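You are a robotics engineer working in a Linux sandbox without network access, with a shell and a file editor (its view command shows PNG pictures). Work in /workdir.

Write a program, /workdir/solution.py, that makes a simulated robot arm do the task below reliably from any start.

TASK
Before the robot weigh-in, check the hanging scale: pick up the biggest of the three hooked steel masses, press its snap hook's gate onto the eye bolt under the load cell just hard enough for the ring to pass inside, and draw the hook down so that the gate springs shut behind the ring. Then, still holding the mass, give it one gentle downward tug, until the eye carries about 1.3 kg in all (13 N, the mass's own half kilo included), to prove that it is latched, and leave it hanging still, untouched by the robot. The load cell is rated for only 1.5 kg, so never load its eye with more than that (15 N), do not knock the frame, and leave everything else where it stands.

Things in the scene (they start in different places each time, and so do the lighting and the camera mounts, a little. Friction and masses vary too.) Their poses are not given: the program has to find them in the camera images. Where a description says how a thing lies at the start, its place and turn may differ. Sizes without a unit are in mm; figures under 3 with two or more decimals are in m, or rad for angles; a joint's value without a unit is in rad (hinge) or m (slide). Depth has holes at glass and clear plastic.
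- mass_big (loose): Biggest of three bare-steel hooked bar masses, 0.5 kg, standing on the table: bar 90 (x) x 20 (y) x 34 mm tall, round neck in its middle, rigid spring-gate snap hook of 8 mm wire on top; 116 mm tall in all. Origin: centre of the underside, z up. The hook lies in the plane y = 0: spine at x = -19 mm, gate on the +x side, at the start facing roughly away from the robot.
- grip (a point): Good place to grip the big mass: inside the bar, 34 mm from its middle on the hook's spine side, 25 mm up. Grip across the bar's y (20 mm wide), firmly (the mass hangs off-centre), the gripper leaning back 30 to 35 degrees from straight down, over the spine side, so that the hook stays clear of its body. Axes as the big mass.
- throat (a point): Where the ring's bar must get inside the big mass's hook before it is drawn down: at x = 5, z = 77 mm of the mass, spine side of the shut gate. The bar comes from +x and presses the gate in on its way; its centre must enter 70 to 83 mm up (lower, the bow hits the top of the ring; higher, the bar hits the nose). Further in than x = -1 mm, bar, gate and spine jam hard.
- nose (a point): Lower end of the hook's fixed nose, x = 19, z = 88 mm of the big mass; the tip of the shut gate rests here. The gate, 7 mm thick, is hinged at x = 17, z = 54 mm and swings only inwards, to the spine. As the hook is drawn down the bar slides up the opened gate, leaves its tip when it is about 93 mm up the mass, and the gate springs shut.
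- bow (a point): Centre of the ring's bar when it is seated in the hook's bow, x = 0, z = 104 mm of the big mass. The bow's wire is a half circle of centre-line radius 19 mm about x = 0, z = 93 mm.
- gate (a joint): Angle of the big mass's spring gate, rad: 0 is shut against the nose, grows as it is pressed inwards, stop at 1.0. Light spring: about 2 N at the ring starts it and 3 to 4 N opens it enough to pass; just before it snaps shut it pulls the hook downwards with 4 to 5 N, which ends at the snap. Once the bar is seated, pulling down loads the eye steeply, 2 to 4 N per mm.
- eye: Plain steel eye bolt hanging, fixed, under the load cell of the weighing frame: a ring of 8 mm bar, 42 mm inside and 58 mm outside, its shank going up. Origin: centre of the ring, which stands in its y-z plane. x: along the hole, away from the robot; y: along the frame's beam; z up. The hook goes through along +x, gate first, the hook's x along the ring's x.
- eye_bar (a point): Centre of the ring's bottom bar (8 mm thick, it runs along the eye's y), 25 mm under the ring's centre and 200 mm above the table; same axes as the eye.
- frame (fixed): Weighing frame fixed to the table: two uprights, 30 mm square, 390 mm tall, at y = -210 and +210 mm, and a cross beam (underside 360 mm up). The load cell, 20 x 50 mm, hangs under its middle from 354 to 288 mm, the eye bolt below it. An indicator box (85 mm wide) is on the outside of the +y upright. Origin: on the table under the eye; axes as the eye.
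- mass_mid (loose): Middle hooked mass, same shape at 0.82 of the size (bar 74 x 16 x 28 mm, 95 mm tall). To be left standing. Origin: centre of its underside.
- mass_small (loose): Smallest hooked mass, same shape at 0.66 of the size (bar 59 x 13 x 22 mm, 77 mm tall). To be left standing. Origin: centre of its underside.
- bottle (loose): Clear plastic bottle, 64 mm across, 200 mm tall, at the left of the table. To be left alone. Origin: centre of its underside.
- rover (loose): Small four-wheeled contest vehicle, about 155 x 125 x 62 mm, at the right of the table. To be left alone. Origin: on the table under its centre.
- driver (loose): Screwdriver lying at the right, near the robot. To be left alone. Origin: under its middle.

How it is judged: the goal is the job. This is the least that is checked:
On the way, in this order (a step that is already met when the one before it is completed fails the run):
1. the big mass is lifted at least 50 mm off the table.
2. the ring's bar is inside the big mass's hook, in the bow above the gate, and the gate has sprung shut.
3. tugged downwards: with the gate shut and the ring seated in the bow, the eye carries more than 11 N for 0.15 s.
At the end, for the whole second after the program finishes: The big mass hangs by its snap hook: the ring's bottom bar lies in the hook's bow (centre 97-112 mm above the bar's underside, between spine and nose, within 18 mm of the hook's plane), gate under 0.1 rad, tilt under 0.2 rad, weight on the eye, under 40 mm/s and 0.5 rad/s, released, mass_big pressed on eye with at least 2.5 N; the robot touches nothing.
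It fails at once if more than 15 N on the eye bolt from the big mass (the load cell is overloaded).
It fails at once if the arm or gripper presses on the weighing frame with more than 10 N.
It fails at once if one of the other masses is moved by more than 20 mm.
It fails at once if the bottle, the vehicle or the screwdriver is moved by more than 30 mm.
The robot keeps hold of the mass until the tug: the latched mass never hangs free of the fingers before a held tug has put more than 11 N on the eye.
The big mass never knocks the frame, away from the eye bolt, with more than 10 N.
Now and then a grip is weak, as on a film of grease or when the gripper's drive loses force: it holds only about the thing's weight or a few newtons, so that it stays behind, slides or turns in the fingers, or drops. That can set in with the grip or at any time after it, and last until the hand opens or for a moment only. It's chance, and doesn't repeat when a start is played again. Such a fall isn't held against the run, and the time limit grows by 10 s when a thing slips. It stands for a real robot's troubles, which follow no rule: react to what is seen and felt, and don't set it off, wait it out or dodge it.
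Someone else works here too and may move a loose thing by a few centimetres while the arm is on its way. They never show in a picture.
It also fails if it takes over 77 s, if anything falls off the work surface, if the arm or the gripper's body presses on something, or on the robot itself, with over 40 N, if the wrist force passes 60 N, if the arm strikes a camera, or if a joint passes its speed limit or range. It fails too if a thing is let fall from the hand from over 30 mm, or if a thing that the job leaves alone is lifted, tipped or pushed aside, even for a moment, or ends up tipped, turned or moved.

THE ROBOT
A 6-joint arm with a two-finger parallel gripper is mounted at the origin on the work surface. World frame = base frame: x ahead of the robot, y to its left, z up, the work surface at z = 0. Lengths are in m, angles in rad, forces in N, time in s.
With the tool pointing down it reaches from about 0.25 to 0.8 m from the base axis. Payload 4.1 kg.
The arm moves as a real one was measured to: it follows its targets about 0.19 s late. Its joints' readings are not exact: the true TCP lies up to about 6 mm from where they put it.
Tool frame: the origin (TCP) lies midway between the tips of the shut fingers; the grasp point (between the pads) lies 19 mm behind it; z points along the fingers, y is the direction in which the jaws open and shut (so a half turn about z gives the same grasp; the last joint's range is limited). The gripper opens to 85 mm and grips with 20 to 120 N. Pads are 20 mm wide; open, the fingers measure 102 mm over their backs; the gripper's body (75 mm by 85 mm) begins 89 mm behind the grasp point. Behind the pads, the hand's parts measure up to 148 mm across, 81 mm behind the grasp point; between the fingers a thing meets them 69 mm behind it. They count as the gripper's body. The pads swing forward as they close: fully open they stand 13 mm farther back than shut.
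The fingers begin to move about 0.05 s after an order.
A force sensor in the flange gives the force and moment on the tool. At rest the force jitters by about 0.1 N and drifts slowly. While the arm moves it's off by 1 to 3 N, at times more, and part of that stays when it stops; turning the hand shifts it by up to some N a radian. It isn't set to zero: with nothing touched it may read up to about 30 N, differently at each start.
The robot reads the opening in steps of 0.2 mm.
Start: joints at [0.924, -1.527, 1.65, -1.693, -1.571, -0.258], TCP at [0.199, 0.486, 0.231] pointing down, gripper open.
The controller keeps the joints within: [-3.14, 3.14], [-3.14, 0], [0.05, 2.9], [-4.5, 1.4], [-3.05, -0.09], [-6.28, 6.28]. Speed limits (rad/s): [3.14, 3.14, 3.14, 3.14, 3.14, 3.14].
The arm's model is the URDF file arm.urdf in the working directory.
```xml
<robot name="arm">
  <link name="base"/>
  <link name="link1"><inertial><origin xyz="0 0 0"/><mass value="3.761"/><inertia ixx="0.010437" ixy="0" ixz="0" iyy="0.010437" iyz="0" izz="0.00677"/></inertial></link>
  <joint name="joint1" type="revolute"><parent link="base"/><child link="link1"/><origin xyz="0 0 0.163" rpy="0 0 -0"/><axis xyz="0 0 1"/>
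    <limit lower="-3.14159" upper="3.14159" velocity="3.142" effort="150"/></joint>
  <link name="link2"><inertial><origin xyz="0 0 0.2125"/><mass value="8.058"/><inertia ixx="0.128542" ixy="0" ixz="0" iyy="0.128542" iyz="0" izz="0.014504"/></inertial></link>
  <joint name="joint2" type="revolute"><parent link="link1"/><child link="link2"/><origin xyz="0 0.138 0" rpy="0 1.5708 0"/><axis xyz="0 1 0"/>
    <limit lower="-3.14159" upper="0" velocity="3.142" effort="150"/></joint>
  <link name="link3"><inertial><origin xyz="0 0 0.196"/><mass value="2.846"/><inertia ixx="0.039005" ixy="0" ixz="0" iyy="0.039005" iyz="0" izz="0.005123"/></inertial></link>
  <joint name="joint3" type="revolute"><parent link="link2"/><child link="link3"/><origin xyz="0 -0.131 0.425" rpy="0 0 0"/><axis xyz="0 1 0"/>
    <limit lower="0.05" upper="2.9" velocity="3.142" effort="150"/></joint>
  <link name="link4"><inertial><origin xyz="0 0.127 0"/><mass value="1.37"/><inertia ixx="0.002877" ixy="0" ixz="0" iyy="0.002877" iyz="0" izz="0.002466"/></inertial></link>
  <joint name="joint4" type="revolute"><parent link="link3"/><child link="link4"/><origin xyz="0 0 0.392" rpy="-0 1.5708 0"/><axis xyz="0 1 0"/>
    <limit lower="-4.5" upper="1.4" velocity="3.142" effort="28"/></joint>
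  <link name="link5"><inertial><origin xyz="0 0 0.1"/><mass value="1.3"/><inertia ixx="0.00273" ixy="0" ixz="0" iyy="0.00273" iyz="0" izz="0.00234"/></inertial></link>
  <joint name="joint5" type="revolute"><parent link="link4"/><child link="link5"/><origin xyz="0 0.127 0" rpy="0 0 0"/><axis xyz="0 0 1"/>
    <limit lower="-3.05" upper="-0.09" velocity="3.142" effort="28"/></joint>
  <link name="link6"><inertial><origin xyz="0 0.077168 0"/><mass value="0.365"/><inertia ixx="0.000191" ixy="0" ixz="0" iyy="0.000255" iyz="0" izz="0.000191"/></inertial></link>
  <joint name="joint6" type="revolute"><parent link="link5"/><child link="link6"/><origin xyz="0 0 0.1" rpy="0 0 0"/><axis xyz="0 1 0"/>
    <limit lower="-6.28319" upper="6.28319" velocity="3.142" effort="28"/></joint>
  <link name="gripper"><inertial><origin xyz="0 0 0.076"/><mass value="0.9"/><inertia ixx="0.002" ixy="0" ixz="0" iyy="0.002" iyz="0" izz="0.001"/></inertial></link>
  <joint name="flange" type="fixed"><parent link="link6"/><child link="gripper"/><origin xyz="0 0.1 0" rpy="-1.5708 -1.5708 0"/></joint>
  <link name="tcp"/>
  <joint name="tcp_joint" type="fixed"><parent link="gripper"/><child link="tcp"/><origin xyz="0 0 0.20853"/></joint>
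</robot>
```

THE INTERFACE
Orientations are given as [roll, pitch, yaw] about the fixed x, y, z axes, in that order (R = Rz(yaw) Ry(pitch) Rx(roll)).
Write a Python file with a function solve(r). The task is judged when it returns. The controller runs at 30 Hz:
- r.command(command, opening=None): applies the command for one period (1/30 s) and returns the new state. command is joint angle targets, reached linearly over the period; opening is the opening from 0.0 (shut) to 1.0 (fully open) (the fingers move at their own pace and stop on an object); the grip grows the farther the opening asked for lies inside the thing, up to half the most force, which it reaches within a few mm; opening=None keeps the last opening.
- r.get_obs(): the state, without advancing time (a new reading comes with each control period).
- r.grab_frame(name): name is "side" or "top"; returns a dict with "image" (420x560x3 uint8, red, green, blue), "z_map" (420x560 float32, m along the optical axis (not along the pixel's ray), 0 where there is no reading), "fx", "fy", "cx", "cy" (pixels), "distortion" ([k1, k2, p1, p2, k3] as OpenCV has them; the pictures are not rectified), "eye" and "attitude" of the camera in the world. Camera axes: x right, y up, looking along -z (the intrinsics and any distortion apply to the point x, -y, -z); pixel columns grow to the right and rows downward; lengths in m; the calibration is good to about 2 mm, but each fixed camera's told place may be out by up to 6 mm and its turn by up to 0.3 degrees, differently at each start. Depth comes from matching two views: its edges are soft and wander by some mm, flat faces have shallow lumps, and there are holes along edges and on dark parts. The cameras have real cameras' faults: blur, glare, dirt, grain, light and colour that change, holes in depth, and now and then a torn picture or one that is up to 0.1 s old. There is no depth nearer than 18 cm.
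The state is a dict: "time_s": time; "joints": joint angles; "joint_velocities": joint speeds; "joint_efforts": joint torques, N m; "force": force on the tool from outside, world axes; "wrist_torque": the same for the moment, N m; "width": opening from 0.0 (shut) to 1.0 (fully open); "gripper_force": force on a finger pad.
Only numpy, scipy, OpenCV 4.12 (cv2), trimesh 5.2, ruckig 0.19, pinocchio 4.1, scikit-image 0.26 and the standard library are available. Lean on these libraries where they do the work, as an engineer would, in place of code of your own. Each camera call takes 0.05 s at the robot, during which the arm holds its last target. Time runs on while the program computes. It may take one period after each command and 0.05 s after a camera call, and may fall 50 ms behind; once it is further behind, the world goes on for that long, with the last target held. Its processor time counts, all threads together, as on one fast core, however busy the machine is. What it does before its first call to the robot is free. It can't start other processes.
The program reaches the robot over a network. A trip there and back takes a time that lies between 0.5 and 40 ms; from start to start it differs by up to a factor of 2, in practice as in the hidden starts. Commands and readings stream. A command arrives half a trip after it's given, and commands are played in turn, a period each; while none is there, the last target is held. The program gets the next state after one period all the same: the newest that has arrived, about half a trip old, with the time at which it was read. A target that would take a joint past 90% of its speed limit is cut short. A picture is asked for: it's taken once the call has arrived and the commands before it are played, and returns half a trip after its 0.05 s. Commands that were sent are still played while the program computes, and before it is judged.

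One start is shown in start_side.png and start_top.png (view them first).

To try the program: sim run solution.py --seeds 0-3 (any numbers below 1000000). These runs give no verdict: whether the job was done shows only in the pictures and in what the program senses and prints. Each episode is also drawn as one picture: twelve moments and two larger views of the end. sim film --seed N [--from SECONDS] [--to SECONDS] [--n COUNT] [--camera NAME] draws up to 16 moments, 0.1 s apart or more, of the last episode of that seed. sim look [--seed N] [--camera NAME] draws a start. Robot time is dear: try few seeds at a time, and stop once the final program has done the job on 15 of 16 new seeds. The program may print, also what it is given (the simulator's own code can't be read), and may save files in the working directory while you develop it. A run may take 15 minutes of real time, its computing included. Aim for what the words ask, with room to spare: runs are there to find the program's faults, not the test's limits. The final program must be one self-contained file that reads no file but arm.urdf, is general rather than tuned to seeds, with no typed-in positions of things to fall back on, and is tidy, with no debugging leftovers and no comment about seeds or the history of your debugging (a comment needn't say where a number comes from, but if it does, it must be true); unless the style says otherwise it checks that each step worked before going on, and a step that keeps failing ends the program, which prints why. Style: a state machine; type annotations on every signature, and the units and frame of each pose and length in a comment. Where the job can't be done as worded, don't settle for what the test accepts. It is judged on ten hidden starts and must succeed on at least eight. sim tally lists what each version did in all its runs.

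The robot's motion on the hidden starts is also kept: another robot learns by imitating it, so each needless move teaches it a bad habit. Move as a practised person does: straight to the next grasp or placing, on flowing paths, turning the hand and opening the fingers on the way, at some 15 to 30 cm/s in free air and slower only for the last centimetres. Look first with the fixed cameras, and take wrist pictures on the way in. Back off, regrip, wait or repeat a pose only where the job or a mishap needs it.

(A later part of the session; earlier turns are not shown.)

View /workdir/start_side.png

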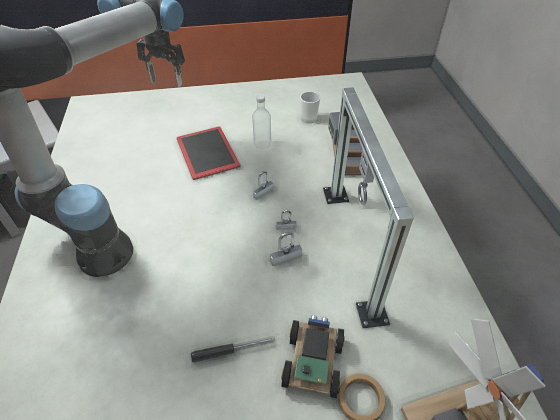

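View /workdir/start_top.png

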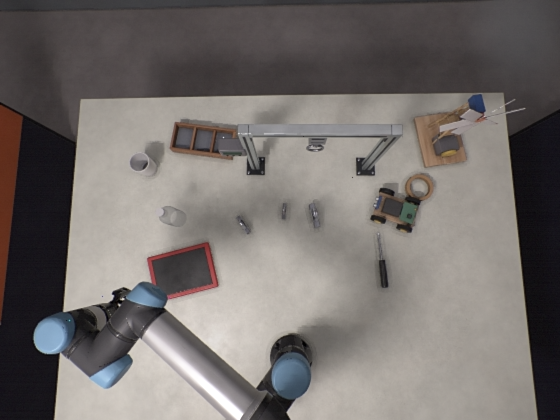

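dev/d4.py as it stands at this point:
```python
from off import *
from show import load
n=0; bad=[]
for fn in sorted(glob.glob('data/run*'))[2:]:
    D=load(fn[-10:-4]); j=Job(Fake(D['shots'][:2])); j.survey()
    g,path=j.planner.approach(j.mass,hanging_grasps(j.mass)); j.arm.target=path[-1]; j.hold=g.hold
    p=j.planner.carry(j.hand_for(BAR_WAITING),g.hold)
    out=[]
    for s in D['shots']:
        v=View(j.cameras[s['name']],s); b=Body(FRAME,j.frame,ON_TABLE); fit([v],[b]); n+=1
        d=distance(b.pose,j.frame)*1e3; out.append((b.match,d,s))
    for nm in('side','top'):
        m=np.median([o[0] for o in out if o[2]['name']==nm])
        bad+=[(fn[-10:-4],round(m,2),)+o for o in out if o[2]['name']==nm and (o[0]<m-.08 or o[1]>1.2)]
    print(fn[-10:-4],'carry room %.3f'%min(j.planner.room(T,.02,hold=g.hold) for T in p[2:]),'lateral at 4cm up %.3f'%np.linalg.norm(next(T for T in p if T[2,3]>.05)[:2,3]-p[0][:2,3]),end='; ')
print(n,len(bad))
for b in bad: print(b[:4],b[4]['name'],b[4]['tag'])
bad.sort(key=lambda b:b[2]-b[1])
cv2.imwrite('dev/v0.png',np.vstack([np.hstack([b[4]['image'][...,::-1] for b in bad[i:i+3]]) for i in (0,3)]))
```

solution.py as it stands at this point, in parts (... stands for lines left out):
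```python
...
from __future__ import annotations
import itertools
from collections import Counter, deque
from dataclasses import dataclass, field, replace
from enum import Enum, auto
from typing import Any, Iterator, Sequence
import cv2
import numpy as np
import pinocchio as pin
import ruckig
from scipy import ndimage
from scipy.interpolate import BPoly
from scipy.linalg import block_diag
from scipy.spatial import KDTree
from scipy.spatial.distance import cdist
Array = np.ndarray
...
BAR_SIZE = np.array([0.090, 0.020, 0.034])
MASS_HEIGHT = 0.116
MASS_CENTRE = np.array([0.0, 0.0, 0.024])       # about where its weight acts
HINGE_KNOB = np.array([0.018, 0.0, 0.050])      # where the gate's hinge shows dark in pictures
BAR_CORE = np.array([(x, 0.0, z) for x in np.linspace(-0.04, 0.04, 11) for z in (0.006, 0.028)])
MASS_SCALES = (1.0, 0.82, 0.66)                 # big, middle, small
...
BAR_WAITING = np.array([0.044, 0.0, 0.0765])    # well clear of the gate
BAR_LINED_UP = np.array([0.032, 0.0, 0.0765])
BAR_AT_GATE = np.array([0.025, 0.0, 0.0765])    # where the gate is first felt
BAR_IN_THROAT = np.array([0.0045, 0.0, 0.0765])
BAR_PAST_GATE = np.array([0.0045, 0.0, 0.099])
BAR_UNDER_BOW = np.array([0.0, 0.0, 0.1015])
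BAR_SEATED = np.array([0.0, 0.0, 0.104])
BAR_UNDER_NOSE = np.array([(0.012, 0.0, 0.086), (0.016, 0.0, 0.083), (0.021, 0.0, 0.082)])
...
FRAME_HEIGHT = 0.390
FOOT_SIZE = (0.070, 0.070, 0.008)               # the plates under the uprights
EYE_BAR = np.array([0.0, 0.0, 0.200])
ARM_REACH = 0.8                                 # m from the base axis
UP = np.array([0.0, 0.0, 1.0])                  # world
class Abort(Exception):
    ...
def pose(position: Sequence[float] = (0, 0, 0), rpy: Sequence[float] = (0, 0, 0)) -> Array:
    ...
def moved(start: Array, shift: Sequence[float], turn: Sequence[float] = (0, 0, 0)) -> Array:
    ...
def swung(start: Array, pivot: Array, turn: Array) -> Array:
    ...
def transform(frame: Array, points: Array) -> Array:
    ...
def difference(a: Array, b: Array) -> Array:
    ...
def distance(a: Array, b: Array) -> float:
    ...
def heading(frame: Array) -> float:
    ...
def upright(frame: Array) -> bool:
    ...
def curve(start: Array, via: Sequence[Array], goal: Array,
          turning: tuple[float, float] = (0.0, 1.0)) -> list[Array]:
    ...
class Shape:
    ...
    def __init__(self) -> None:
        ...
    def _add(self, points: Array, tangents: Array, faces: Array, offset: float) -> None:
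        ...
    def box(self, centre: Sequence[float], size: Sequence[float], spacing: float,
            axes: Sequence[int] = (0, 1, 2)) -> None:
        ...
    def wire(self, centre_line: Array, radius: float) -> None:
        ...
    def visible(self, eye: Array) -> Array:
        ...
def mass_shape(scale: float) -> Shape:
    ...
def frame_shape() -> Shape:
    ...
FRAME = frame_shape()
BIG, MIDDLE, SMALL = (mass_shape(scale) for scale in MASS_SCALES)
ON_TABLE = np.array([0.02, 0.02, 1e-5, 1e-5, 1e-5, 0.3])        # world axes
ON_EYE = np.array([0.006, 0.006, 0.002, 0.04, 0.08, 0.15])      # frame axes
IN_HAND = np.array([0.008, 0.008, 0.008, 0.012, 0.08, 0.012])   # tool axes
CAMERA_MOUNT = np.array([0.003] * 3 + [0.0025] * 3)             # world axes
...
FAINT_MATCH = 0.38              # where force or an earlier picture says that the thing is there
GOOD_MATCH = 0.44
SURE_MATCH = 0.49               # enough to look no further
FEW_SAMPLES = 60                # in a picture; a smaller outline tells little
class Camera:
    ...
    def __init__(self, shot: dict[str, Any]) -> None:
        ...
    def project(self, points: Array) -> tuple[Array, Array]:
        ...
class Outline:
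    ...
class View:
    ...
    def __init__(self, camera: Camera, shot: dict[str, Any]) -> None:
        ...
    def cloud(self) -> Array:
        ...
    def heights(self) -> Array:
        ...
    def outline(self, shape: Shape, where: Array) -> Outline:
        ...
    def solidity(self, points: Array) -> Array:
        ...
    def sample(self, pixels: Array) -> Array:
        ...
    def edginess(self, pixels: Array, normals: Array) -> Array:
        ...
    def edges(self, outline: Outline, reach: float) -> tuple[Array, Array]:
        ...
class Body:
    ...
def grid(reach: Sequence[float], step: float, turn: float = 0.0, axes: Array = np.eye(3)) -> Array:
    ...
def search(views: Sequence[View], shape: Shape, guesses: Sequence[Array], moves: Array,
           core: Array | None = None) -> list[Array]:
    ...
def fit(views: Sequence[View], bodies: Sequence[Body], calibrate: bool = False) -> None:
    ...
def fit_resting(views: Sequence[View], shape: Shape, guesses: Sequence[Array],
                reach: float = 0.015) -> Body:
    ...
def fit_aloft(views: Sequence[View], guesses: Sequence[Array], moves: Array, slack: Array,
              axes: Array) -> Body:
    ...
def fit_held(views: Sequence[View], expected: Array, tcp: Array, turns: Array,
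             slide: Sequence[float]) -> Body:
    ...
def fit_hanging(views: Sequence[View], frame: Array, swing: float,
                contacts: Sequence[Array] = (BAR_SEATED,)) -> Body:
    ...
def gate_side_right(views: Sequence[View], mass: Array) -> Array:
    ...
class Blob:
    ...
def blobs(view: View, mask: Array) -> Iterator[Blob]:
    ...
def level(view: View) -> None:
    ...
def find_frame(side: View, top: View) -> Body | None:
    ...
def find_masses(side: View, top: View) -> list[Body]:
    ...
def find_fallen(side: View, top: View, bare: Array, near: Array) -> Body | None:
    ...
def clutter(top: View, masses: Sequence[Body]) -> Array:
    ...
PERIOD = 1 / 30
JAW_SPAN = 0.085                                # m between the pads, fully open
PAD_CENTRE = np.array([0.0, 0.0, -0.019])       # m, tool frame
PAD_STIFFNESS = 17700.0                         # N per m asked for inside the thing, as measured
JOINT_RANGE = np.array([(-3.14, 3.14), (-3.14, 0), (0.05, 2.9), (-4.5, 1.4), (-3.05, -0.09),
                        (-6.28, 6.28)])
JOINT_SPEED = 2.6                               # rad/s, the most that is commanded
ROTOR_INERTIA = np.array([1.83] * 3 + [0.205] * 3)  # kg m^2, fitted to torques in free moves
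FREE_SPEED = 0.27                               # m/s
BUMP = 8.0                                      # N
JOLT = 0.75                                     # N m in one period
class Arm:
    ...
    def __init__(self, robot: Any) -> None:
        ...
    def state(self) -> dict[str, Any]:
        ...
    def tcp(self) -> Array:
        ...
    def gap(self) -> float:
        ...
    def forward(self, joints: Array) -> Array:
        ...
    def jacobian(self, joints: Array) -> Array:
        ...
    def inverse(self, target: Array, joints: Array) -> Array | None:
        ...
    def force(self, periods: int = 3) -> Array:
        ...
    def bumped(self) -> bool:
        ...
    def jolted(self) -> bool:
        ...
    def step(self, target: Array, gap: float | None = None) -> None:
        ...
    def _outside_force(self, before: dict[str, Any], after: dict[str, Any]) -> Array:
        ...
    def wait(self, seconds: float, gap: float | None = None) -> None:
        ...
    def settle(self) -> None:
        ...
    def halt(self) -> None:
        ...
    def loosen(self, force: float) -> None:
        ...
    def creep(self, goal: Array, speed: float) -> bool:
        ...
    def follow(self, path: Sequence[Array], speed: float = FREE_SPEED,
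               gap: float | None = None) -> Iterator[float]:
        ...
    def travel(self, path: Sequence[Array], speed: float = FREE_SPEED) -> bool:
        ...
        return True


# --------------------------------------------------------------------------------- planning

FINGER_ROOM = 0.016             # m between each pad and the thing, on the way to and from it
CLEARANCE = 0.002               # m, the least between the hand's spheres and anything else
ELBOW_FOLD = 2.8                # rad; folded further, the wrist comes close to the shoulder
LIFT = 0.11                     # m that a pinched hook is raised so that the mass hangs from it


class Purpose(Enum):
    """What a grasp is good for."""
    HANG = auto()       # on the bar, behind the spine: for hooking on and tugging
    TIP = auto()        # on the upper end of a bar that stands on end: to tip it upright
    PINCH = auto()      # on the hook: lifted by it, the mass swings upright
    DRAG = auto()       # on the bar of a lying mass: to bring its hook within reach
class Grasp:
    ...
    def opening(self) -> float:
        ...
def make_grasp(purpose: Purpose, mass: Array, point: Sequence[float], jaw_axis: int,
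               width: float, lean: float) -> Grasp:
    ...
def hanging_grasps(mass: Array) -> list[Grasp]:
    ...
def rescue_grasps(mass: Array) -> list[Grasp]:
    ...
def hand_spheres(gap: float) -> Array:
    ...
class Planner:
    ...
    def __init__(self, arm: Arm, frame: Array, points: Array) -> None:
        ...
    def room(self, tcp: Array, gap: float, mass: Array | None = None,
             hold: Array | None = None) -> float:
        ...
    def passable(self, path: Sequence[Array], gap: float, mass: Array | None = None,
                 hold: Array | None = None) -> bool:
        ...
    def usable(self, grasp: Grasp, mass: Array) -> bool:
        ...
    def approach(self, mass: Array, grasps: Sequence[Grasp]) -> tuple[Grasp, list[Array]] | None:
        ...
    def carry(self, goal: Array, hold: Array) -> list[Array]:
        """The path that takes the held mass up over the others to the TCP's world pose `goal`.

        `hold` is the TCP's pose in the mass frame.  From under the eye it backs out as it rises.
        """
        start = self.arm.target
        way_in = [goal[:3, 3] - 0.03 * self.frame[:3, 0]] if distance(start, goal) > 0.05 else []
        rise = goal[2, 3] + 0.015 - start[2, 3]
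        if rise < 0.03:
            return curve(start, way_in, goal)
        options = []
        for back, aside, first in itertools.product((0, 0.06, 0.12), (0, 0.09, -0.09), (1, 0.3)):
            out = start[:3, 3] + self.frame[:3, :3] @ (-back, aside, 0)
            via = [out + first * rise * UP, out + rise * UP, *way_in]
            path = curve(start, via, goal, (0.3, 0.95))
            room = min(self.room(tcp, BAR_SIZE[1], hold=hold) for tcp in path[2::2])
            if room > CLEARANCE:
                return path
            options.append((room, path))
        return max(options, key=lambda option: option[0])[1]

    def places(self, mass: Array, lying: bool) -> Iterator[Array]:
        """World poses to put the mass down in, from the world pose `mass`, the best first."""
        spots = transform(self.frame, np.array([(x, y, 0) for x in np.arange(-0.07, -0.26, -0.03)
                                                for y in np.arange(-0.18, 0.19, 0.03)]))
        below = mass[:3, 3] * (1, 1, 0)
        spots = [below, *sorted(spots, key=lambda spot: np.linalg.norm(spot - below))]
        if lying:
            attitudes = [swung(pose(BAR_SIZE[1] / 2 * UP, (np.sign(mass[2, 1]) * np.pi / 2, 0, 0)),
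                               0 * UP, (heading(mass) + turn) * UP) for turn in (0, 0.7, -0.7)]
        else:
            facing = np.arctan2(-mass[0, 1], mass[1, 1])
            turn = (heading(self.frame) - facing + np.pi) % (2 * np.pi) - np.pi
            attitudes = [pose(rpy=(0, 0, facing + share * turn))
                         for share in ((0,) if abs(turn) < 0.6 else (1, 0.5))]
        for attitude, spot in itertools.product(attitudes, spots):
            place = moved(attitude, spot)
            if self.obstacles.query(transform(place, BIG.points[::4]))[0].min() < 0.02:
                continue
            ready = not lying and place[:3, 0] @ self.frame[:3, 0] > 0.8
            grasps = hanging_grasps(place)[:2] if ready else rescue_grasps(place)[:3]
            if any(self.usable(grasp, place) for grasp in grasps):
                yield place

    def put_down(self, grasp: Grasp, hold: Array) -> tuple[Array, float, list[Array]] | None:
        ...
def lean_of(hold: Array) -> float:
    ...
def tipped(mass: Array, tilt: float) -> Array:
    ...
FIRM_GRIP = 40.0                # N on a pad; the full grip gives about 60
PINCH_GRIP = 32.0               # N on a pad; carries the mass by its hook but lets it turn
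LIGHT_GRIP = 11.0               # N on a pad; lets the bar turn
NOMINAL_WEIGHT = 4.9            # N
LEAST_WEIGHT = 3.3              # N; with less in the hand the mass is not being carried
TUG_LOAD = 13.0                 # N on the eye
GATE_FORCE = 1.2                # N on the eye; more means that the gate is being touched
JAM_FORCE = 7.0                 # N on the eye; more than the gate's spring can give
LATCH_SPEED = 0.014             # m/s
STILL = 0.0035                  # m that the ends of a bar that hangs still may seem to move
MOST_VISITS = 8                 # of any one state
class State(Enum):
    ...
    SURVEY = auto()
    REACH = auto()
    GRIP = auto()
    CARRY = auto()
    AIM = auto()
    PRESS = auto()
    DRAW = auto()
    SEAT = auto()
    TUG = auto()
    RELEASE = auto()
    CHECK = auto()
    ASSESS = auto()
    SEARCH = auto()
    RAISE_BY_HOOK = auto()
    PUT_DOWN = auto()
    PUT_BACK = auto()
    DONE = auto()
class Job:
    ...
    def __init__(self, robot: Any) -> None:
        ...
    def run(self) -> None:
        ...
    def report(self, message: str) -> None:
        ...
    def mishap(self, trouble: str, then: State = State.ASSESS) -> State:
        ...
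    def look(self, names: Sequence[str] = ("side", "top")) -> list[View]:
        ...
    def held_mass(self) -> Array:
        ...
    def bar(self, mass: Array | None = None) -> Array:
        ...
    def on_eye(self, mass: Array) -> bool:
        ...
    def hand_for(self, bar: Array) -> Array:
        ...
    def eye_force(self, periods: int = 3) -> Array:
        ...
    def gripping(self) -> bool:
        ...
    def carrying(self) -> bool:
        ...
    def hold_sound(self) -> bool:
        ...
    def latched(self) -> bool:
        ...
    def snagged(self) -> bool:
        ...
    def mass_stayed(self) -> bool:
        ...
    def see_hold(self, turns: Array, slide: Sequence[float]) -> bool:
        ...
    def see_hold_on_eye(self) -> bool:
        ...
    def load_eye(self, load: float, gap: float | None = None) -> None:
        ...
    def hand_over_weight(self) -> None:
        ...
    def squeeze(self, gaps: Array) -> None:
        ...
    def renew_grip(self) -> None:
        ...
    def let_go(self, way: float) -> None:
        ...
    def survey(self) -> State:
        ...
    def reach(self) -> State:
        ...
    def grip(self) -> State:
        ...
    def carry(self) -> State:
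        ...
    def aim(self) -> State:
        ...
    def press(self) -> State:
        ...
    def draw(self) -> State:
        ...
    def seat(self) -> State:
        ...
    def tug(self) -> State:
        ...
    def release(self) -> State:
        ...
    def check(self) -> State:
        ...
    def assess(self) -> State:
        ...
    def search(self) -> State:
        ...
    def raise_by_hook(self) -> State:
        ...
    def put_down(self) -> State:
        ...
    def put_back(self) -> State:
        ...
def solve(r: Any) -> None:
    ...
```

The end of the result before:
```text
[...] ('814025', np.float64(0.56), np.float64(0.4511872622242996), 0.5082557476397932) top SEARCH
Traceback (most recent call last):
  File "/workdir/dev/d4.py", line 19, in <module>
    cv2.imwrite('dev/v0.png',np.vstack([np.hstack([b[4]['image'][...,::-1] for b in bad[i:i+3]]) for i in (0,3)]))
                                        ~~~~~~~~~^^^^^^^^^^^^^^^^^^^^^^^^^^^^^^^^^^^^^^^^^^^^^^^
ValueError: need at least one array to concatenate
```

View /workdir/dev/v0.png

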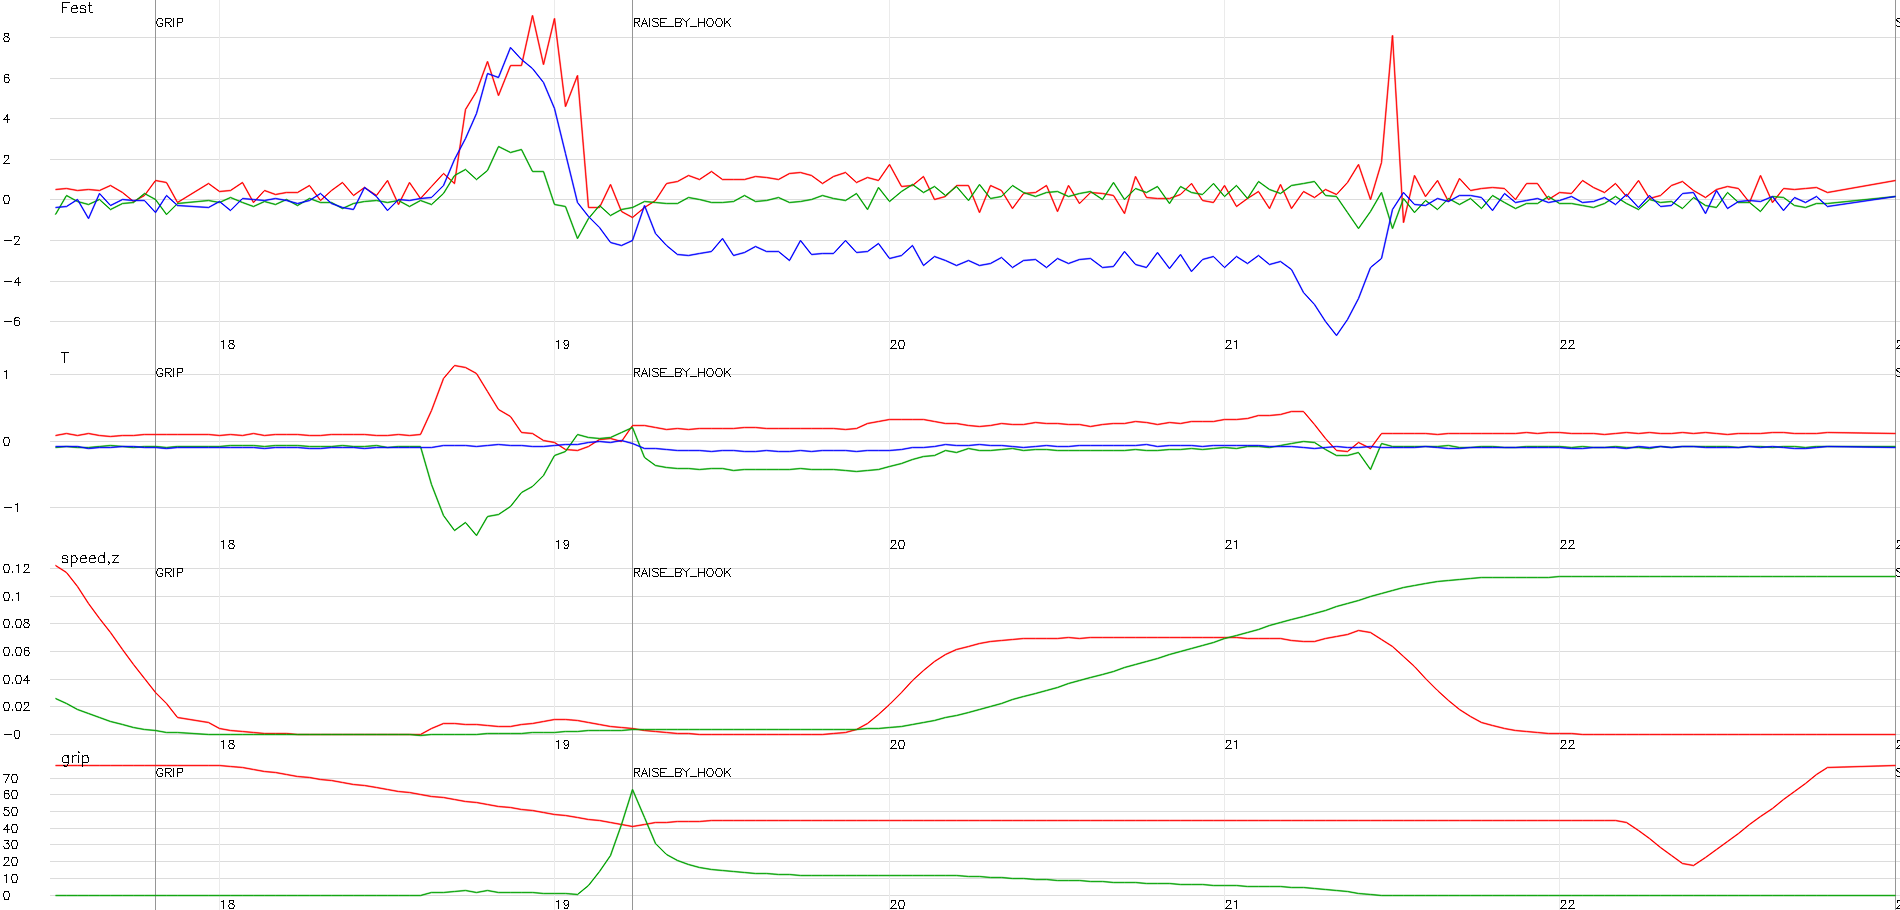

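```bash
cd /workdir; python3 - <<'E'
exec(open('/workdir/dev/ed.py').read())
between("        way_in = [goal[:3, 3] - 0.03","    def places(self",'''        rise = goal[2, 3] + 0.015 - start[2, 3]     # m, world
        if distance(start, goal) < 0.05:
            return curve(start, [], goal)
        options = []
        for aside, back, first, lead in itertools.product((0, 0.09, -0.09), (0, 0.06, 0.12),
                                                          (1, 0.3), (0.03, 0.10)):
            out = start[:3, 3] + self.frame[:3, :3] @ (-back, aside, 0)
            via = [out + first * rise * UP, out + rise * UP, goal[:3, 3] - lead * self.frame[:3, 0]]
            path = curve(start, via, goal, (0.3, 0.95))
            rooms = [self.room(tcp, BAR_SIZE[1], hold=hold) for tcp in path[2::2]]
            if min(rooms) > min(CARRY_ROOM, rooms[0] - 0.001):
                return path
            options.append((min(rooms), path))
        return max(options, key=lambda option: option[0])[1]

''')
rep("ELBOW_FOLD =","CARRY_ROOM = 0.014              # m, likewise, while the mass is carried at speed\nELBOW_FOLD =")
E
sed -i '/^bad.sort/,$d' dev/d4.py; sed -i 's/    for s in D\[.shots.\]:/    for s in D["shots"][:2]:/' dev/d4.py; OMP_NUM_THREADS=1 python3 dev/d4.py | tr ';' '\n' | cut -d' ' -f4- | sort | uniq -c; sed -n '/^# ---* job/,$p' solution.py; awk 'length>100{print FILENAME": "FNR}' solution.py; wc -l solution.py
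```

```text
      1 
      1 0.019 lateral at 4cm up 0.000
     28 room 0.019 lateral at 4cm up 0.000
      3 room 0.019 lateral at 4cm up 0.001
# -------------------------------------------------------------------------------------- job

FIRM_GRIP = 40.0                # N on a pad; the full grip gives about 60
PINCH_GRIP = 32.0               # N on a pad; carries the mass by its hook but lets it turn
LIGHT_GRIP = 11.0               # N on a pad; lets the bar turn
NOMINAL_WEIGHT = 4.9            # N
LEAST_WEIGHT = 3.3              # N; with less in the hand the mass is not being carried
TUG_LOAD = 13.0                 # N on the eye
GATE_FORCE = 1.2                # N on the eye; more means that the gate is being touched
JAM_FORCE = 7.0                 # N on the eye; more than the gate's spring can give
LATCH_SPEED = 0.014             # m/s
STILL = 0.0035                  # m that the ends of a bar that hangs still may seem to move
MOST_VISITS = 8                 # of any one state


class State(Enum):
    """The steps of the job; those after CHECK are only for mishaps."""
    SURVEY = auto()
    REACH = auto()
    GRIP = auto()
    CARRY = auto()
    AIM = auto()
    PRESS = auto()
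    DRAW = auto()
    SEAT = auto()
    TUG = auto()
    RELEASE = auto()
    CHECK = auto()
    ASSESS = auto()
    SEARCH = auto()
    RAISE_BY_HOOK = auto()
    PUT_DOWN = auto()
    PUT_BACK = auto()
    DONE = auto()


class Job:
    """The state machine: each state is a method of the same name that returns the next state."""

    planner: Planner
    grasp: Grasp
    frame: Array        # world pose of the weighing frame
    mass: Array         # world pose of the big mass when it was last seen or let go
    hold: Array         # pose of the TCP in the mass frame, as last measured
    bare: Array         # m, world: the top view's heights without the big mass

    def __init__(self, robot: Any) -> None:
        self.robot = robot
        self.arm = Arm(robot)
        self.state = State.SURVEY
        self.trouble = "none noted"
        self.cameras: dict[str, Camera] = {}
        self.home = self.arm.target             # world pose of the TCP at the start
        self.sag = np.zeros(3)                  # m, world: from the loaded TCP to its target
        self.carried = -NOMINAL_WEIGHT * UP     # N, world: on the hand, the mass clear of the eye
        self.slips = 0                          # since the fingers last closed
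        self.failed_tugs = 0                    # likewise
        self.tugged = False

    def run(self) -> None:
        """Step through the states; raises Abort if one keeps failing."""
        visits: Counter[State] = Counter()
        while self.state is not State.DONE:
            visits[self.state] += 1
            if visits[self.state] > MOST_VISITS:
                raise Abort(f"{self.state.name} keeps failing; last trouble: {self.trouble}")
            self.state = getattr(self, self.state.name.lower())()

    def report(self, message: str) -> None:
        """Print a line with the time and the state."""
        print(f"{self.arm.state['time_s']:5.1f} s  {self.state.name}: {message}")

    def mishap(self, trouble: str, then: State = State.ASSESS) -> State:
        """Note what went wrong and stop the arm; returns the state that deals with it."""
        self.trouble = trouble
        self.report(trouble)
        self.arm.halt()
        return then

    def look(self, names: Sequence[str] = ("side", "top")) -> list[View]:
        """Take a picture with each of the named cameras."""
        shots = {name: self.robot.grab_frame(name) for name in names}
        for name in shots.keys() - self.cameras.keys():
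            self.cameras[name] = Camera(shots[name])
        return [View(self.cameras[name], shot) for name, shot in shots.items()]

    def held_mass(self) -> Array:
        """World pose of the mass in the hand."""
        return self.arm.tcp @ np.linalg.inv(self.hold)

    def bar(self, mass: Array | None = None) -> Array:
        """The ring's bottom bar (m) in the frame of the held mass, or of one at a world pose."""
        mass = self.held_mass() if mass is None else mass
        return transform(np.linalg.inv(mass) @ self.frame, EYE_BAR)

    def on_eye(self, mass: Array) -> bool:
        """Whether the ring's bar is within the hook of the mass at a world pose."""
        x, y, z = self.bar(mass)
        return bool(abs(x) < 0.017 and abs(y) < 0.018 and 0.056 < z < 0.113)

    def hand_for(self, bar: Array) -> Array:
        """World target for the TCP that puts the ring's bar at `bar` (m, mass frame)."""
        return moved(self.frame @ pose(EYE_BAR - bar) @ self.hold, self.sag)

    def eye_force(self, periods: int = 3) -> Array:
        """Force (N, frame axes) of the eye on the held mass."""
        return (self.arm.force(periods) - self.carried) @ self.frame[:3, :3]

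    def gripping(self) -> bool:
        """Whether the pads press firmly on something as wide as the grasp."""
        return (abs(self.arm.gap - (self.grasp.width - 0.003)) < 0.004
                and self.arm.state["gripper_force"] > FIRM_GRIP)

    def carrying(self) -> bool:
        """Whether the hand, at rest, bears the mass's weight."""
        return bool(-self.arm.force(6)[2] > LEAST_WEIGHT)

    def hold_sound(self) -> bool:
        """Whether the job can go on with the mass as it is held, though it may have slipped."""
        x, _, z = transform(self.hold, PAD_CENTRE)      # m, mass frame
        can_carry = self.slips < 3 and -0.044 < x < -0.022 and 0.012 < z < 0.036
        return (self.gripping() and 15 < np.degrees(lean_of(self.hold)) < 52
                and (can_carry or self.latched()))

    def latched(self) -> bool:
        """Whether the ring's bar is in the bow of the held mass, beyond the gate's tip."""
        return self.on_eye(self.held_mass()) and self.bar()[2] > 0.096

    def snagged(self) -> bool:
        """Whether the eye pushes on the hook harder, or otherwise, than the gate would."""
        force = self.eye_force()
        return bool(np.linalg.norm(force) > JAM_FORCE or force[2] > 2.5)

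    def mass_stayed(self) -> bool:
        """Whether a side picture shows the resting mass still where the hand is going."""
        body = Body(BIG, self.mass, ON_TABLE)
        fit(self.look(["side"]), [body])
        return body.samples < FEW_SAMPLES or (body.match > FAINT_MATCH
                                              and distance(body.pose, self.mass) < 0.004)

    def see_hold(self, turns: Array, slide: Sequence[float]) -> bool:
        """Measure the hold from pictures; `turns` (rad) and `slide` (m) are as for fit_held."""
        for _ in range(2):
            views = self.look()
            self.arm.wait(PERIOD)
            body = fit_held(views, self.held_mass(), self.arm.tcp, turns, slide)
            if body.match > GOOD_MATCH:
                self.hold = np.linalg.inv(body.pose) @ self.arm.tcp
                return True
        return False

    def see_hold_on_eye(self) -> bool:
        """Measure the hold on a mass that has slipped until the eye caught it."""
        past_nose = self.bar()[0] < 0.007
        contacts = [BAR_SEATED] if past_nose else [BAR_SEATED, *BAR_UNDER_NOSE]
        body = fit_hanging(self.look(), self.frame, 0.35, contacts)
        if body.match < FAINT_MATCH:
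            return False
        self.hold = np.linalg.inv(body.pose) @ self.arm.tcp
        return True

    def load_eye(self, load: float, gap: float | None = None) -> None:
        """For one period, yield so that the eye comes to carry `load` (N), straight down."""
        speed = np.clip(0.00055 * (self.eye_force() - load * UP), -0.005, 0.005)     # m/s
        self.arm.step(moved(self.arm.target, self.frame[:3, :3] @ speed * PERIOD), gap)

    def hand_over_weight(self) -> None:
        """Move until the eye carries the mass's weight and the hand nothing."""
        for _ in range(round(8.0 / PERIOD)):
            self.load_eye(-self.carried[2])
            if abs(self.arm.force()[2]) < 0.5:
                return

    def squeeze(self, gaps: Array) -> None:
        """Take the pads through `gaps` (m), one a period, leaving the mass's weight on the eye.

        The pads swing forward as they close, and the hand has to yield to that.
        """
        for gap in gaps:
            self.load_eye(-self.carried[2], gap)

    def renew_grip(self) -> None:
        """Ease the pads on the mass that the eye bears and press again, without letting go.

        If it is not latched yet, take its weight back.
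        """
        light = self.grasp.width - LIGHT_GRIP / PAD_STIFFNESS       # m
        self.squeeze(np.r_[np.full(6, light), np.linspace(light, light - 0.005, 12), 0, 0])
        if not self.latched():
            above = moved(self.arm.target, 0.005 * UP)
            while self.eye_force()[2] > 0.5 and not self.arm.creep(above, 0.004):
                pass
            self.arm.wait(0.2)

    def let_go(self, way: float) -> None:
        """Open the fingers and draw them back along themselves by `way` (m)."""
        self.arm.wait(0.2, self.grasp.opening)
        self.arm.travel(curve(self.arm.target, [], self.arm.target @ pose((0, 0, -way))))

    def survey(self) -> State:
        """Find the frame, the masses and whatever else stands on the table."""
        side, top = self.look()
        frame = find_frame(side, top)
        masses = find_masses(side, top) if frame else []
        if not masses:
            return self.mishap("the frame or the big mass is not seen", State.SURVEY)
        fit([side, top], [frame, *masses], calibrate=True)
        self.frame, self.mass = frame.pose, masses[0].pose
        points = [transform(body.pose, body.shape.points) for body in (frame, *masses[1:])]
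        self.planner = Planner(self.arm, self.frame, np.vstack([*points, clutter(top, masses)]))
        self.bare = top.heights()
        pixels = top.camera.project(transform(self.mass, BIG.points))[0].astype(int)
        (left, upper), (right, lower) = pixels.min(0) - 4, pixels.max(0) + 5
        self.bare[upper:lower, left:right] = 0
        return State.REACH

    def reach(self) -> State:
        """Bring the open fingers round the mass, checking on the way that it has stayed."""
        hanging = self.on_eye(self.mass)
        faces_away = hanging or (upright(self.mass) and self.mass[:2, 0] @ self.mass[:2, 3] > 0)
        grasps = hanging_grasps(self.mass) if faces_away else []
        plan = self.planner.approach(self.mass, grasps)
        if plan is None and not hanging:
            plan = self.planner.approach(self.mass, rescue_grasps(self.mass))
        if plan is None:
            return self.mishap("there is no room to grip the mass", State.SEARCH)
        self.grasp, path = plan
        self.hold = self.grasp.hold
        glanced = hanging or distance(path[0], path[-1]) < 0.15
        for left in self.arm.follow(path, gap=self.grasp.opening):
            if self.arm.bumped():
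                return self.mishap("the hand bumped into something", State.SEARCH)
            if left < 0.065 and not glanced:
                glanced = True
                if not self.mass_stayed():
                    return self.mishap("the mass has been moved", State.SEARCH)
        return State.GRIP

    def grip(self) -> State:
        """Close the fingers."""
        arm, hanging = self.arm, self.on_eye(self.mass)
        width = self.grasp.width
        arm.wait(0.1)
        if hanging:
            arm.wait(0.3, width + 0.008)
            self.squeeze(np.linspace(width + 0.008, width - 0.005, 30))
        elif not self.mass_stayed():
            return self.mishap("the mass has been moved", State.SEARCH)
        elif transform(self.mass, self.grasp.point)[2] < 0.02:
            # The pads swing forward as they close: rise as they graze the table.
            for gap in np.linspace(arm.gap, width - 0.003, 36):
                rise = 0.002 * np.clip(arm.force(2)[2] - 1.0, 0, 8) * PERIOD
                arm.step(moved(arm.target, rise * UP), gap)
        for _ in range(round(0.6 / PERIOD)):
            arm.step(arm.target, 0.0)
            if self.gripping():
                break
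        else:
            self.let_go(0.0)
            return self.mishap("the fingers did not get a firm grip", State.SEARCH)
        self.slips = self.failed_tugs = 0
        if hanging:
            self.see_hold_on_eye()
            return State.SEAT
        if self.grasp.purpose is Purpose.HANG:
            return State.CARRY
        toppled = self.grasp.purpose is Purpose.PINCH and not upright(self.mass)
        return State.RAISE_BY_HOOK if toppled else State.PUT_DOWN

    def carry(self) -> State:
        """Lift the mass over the others and bring its gate in front of the eye."""
        arm = self.arm
        aloft = 0       # periods
        for _ in arm.follow(self.planner.carry(self.hand_for(BAR_WAITING), self.hold)):
            height = self.held_mass()[2, 3]
            aloft += height > 0.004
            least = LEAST_WEIGHT if height < 0.05 else LEAST_WEIGHT / 2     # lighter as it slows
            if not self.gripping() or (aloft > 3 and (arm.jolted() or arm.bumped()
                                                      or -arm.force(4)[2] < least)):
                return self.mishap("the mass slipped on the way")
        return State.AIM

    def aim(self) -> State:
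        """See just how the mass sits in the hand, and weigh it."""
        arm = self.arm
        arm.settle()
        if not self.see_hold(np.arange(-0.04, 0.1, 0.04), (0.0075, 0.01, 0.0075)):
            return self.mishap("the mass is not where it should be in the hand")
        arm.wait(0.1)
        if not self.carrying():
            return self.mishap("the hand does not carry the mass's weight")
        self.tugged = False
        self.sag = arm.target[:3, 3] - arm.tcp[:3, 3]
        self.carried = arm.force(6)
        return State.PRESS

    def press(self) -> State:
        """Press the gate onto the ring's bar until that is in the hook's throat."""
        lined_up = felt = self.on_eye(self.held_mass())
        while True:
            if not lined_up:
                lined_up = self.arm.creep(self.hand_for(BAR_LINED_UP), 2 * LATCH_SPEED)
            elif self.arm.creep(self.hand_for(BAR_IN_THROAT), LATCH_SPEED):
                return State.DRAW
            if self.arm.jolted() or not self.gripping():
                return self.mishap("the mass slipped at the eye")
            if self.snagged():
                return self.mishap("the hook snagged on the eye")
            early = self.bar()[0] - BAR_AT_GATE[0]      # m
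            if not felt and early < 0.005 and self.eye_force()[0] < -GATE_FORCE:
                felt = True
                self.hold = pose((-early, 0, 0)) @ self.hold
            if not felt and early < -0.005:
                return self.mishap("the gate is not felt where it should be")

    def draw(self) -> State:
        """Draw the hook down until the gate's push ends as it springs shut."""
        overdue = 0.0   # s
        while self.bar()[2] < 0.087 or np.linalg.norm(self.eye_force()) > GATE_FORCE:
            overdue += PERIOD * self.arm.creep(self.hand_for(BAR_PAST_GATE), LATCH_SPEED)
            if self.snagged() or not self.gripping():
                return self.mishap("the mass slipped or snagged as it was drawn down")
            if overdue > 0.5:
                return self.mishap("the gate has not sprung shut")
        self.report("the gate has sprung shut")
        return State.SEAT

    def seat(self) -> State:
        """Bring the bow down to just above the ring's bar."""
        touch = max(self.eye_force()[2], 0.0) + 1.5     # N
        while not self.arm.creep(self.hand_for(BAR_UNDER_BOW), LATCH_SPEED):
            if self.eye_force()[2] > touch or np.linalg.norm(self.eye_force()[:2]) > 4.0:
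                break
        return State.TUG

    def tug(self) -> State:
        """Pull down until the eye carries the test load."""
        seat = None     # m, mass frame: the bar's height when the eye took the weight
        held = 0.0      # s
        for _ in range(round(6.0 / PERIOD)):
            self.load_eye(TUG_LOAD)
            load, height = self.eye_force()[2], self.bar()[2]
            held += PERIOD * (load > TUG_LOAD - 0.6)
            if held > 0.3:
                self.report(f"the eye carries {self.eye_force(6)[2]:.1f} N")
                self.tugged = True
                return State.RELEASE
            if seat is None and load > LEAST_WEIGHT:
                seat = height
            slid = height > (BAR_SEATED[2] + 0.008 if seat is None else seat + 0.004)
            if slid or self.arm.jolted() or not self.gripping():
                break
        self.hand_over_weight()
        self.failed_tugs += 1
        return self.mishap("the mass slipped in the tug",
                           State.ASSESS if self.failed_tugs < 2 else State.RELEASE)

    def release(self) -> State:
        """Leave the weight to the eye and ease the fingers off; grip afresh if not yet tugged."""
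        self.hand_over_weight()
        self.squeeze(np.linspace(self.arm.gap, self.grasp.width + 0.003, 14))
        self.mass = self.frame @ pose(EYE_BAR - BAR_SEATED)
        self.let_go(0.07 if self.tugged else 0.0)
        return State.CHECK if self.tugged else State.REACH

    def check(self) -> State:
        """See that the mass hangs on the eye, and wait while it swings."""
        ends = np.outer((-0.5, 0.5), BAR_SIZE * (1, 0, 0))      # m, mass frame
        seen: deque[Array] = deque(maxlen=5)                    # m, world: those ends
        misses = 0
        for _ in range(150):
            body = fit_hanging(self.look(), self.frame, 0.15)
            self.arm.wait(PERIOD)
            if body.match > FAINT_MATCH and self.on_eye(body.pose):
                misses = 0
                seen.append(transform(body.pose, ends))
            elif (misses := misses + 1) > 5:
                return self.mishap("the mass is not seen on the eye", State.SEARCH)
            if len(seen) == seen.maxlen and np.ptp(seen, axis=0).max() < STILL:
                self.report("the mass hangs still on the eye")
                return State.DONE
        raise Abort("the mass does not come to rest on the eye")

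    def assess(self) -> State:
        """After a slip or a snag: find out what bears the mass now, and choose how to go on."""
        arm = self.arm
        self.slips += 1
        arm.wait(0.2)
        between_pads = arm.gap > 0.003 and arm.state["gripper_force"] > 0.5
        at_eye = np.linalg.norm(self.bar() - BAR_AT_GATE) < 0.06
        if between_pads and self.carrying():
            turns = np.sign(self.hold[1, 1]) * np.arange(-0.32, 2.0, 0.08)  # mostly gate end down
            seen = self.see_hold(turns, (0.025, 0.0025, 0.025))
        elif between_pads and at_eye and self.see_hold_on_eye():
            seen = True
            self.renew_grip()
        elif between_pads and self.mass[2, 3] < 0.002 and distance(self.held_mass(), self.mass) < 0.1:
            return State.PUT_BACK
        else:
            self.mass = self.held_mass()
            self.let_go(0.04)
            return State.SEARCH

        sound = seen and self.hold_sound()
        if self.on_eye(self.held_mass()):
            if sound and self.latched():
                return State.SEAT
            if sound and self.carrying():
                return State.PRESS if self.bar()[2] < 0.086 else State.DRAW
            return State.RELEASE
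        if at_eye:
            hook = transform(np.linalg.inv(self.frame) @ self.held_mass(),
                             BIG.points[BIG.offsets != 0])
            back = -max(hook[:, 0].max() + 0.024, 0.0) * self.frame[:3, 0]
            arm.travel(curve(arm.target, [], moved(arm.target, back)), LATCH_SPEED)
            arm.wait(0.3)
        if not self.carrying():
            return State.ASSESS
        return State.CARRY if sound else State.PUT_DOWN

    def search(self) -> State:
        """Find the mass again: near where it was, on the eye, or fallen on the table."""
        arm, views = self.arm, self.look()
        resting = transform(self.mass, BIG.points)[:, 2].min() < 0.002
        if not resting and np.linalg.norm(self.bar(self.mass) - BAR_SEATED) < 0.07:
            body = fit_hanging(views, self.frame, 0.7)
            if body.match > FAINT_MATCH and self.on_eye(body.pose):
                self.mass = self.frame @ pose(EYE_BAR - BAR_SEATED)
                return State.CHECK if self.tugged else State.REACH
        guess = self.mass if resting else pose(self.mass[:3, 3] * (1, 1, 0),
                                               (0, 0, heading(self.mass)))
        body = fit_resting(views, BIG, [guess], 0.045)
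        if body.match > SURE_MATCH:
            self.mass = gate_side_right(views[:1], body.pose)
            return State.REACH
        aside = moved(self.home, 0.4 * difference(arm.target, self.home)[:3] * (1, 1, 0))
        if distance(arm.target, aside) > 0.1:
            arm.travel(curve(arm.target, [transform(arm.target, -0.15 * UP)], aside, (0.2, 1.0)))
            arm.settle()
        views = self.look()
        body = find_fallen(*views, self.bare, self.mass[:3, 3])
        if body is None:
            return self.mishap("the big mass is not to be seen", State.SEARCH)
        self.mass = gate_side_right(views, body.pose)
        return State.REACH

    def raise_by_hook(self) -> State:
        """Lift a toppled mass by its lightly pinched hook, so that it swings upright."""
        arm = self.arm
        arm.loosen(PINCH_GRIP)
        arm.travel(curve(arm.target, [], moved(arm.target, LIFT * UP)), 0.05)
        arm.wait(0.5)
        arm.wait(0.2, 0.0)
        if not self.carrying():
            self.let_go(0.0)
            return self.mishap("the hook slipped from the fingers", State.SEARCH)
        tcp, mass = arm.tcp, self.held_mass()
        plumb = np.arctan2(np.cross(mass[:3, 2], UP) @ tcp[:3, 1], mass[2, 2])
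        pinch = transform(mass, self.grasp.point)
        self.hold = np.linalg.inv(swung(mass, pinch, plumb * tcp[:3, 1])) @ tcp
        self.see_hold(np.arange(-0.9, 0.91, 0.08), (0.0125, 0.005, 0.0125))
        return State.PUT_DOWN

    def put_down(self) -> State:
        """Put the mass on a free spot where it can be gripped afresh."""
        arm = self.arm
        plan = self.planner.put_down(self.grasp, self.hold)
        if plan is None:
            raise Abort("there is no free spot to put the mass down on")
        place, tilt, path = plan
        for _ in arm.follow(path, 0.15):
            if arm.bumped() or arm.gap < 0.003:
                arm.halt()
                self.mass = self.held_mass()
                self.let_go(0.04)
                return self.mishap("the mass slipped or knocked as it was put down", State.SEARCH)
        below = moved(path[-1], -0.016 * UP)
        while not arm.creep(below, 0.01) and -arm.force()[2] > LEAST_WEIGHT / 2:
            pass
        arm.halt()
        if abs(tilt) > 0.02:
            arm.loosen(LIGHT_GRIP)
            pads = transform(self.hold, PAD_CENTRE)
            arc = [transform(tipped(place, angle), pads) for angle in np.linspace(tilt, 0, 30)]
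            path = np.array([moved(arm.target, point - arc[0]) for point in arc])
            path[1:, 2, 3] = np.maximum(path[1:, 2, 3], 0.012)      # fingertips off the table
            arm.travel(path, 0.05)
            arm.settle()
        self.mass = place
        self.let_go(0.0 if self.grasp.purpose in (Purpose.HANG, Purpose.TIP) else 0.05)
        arm.wait(0.2)
        return State.SEARCH

    def put_back(self) -> State:
        """The mass has not left the table: lower the hand to where it gripped, and open it."""
        self.arm.loosen(LIGHT_GRIP)
        self.arm.travel(curve(self.arm.target, [], self.mass @ self.hold), 0.06)
        self.arm.settle()
        self.let_go(0.0)
        return State.SEARCH


def solve(r: Any) -> None:
    """Do the job with the robot `r`, or print why it cannot be done."""
    try:
        Job(r).run()
    except Abort as reason:
        print(f"Stopped: {reason}.")
solution.py: 1386
1497 solution.py
```

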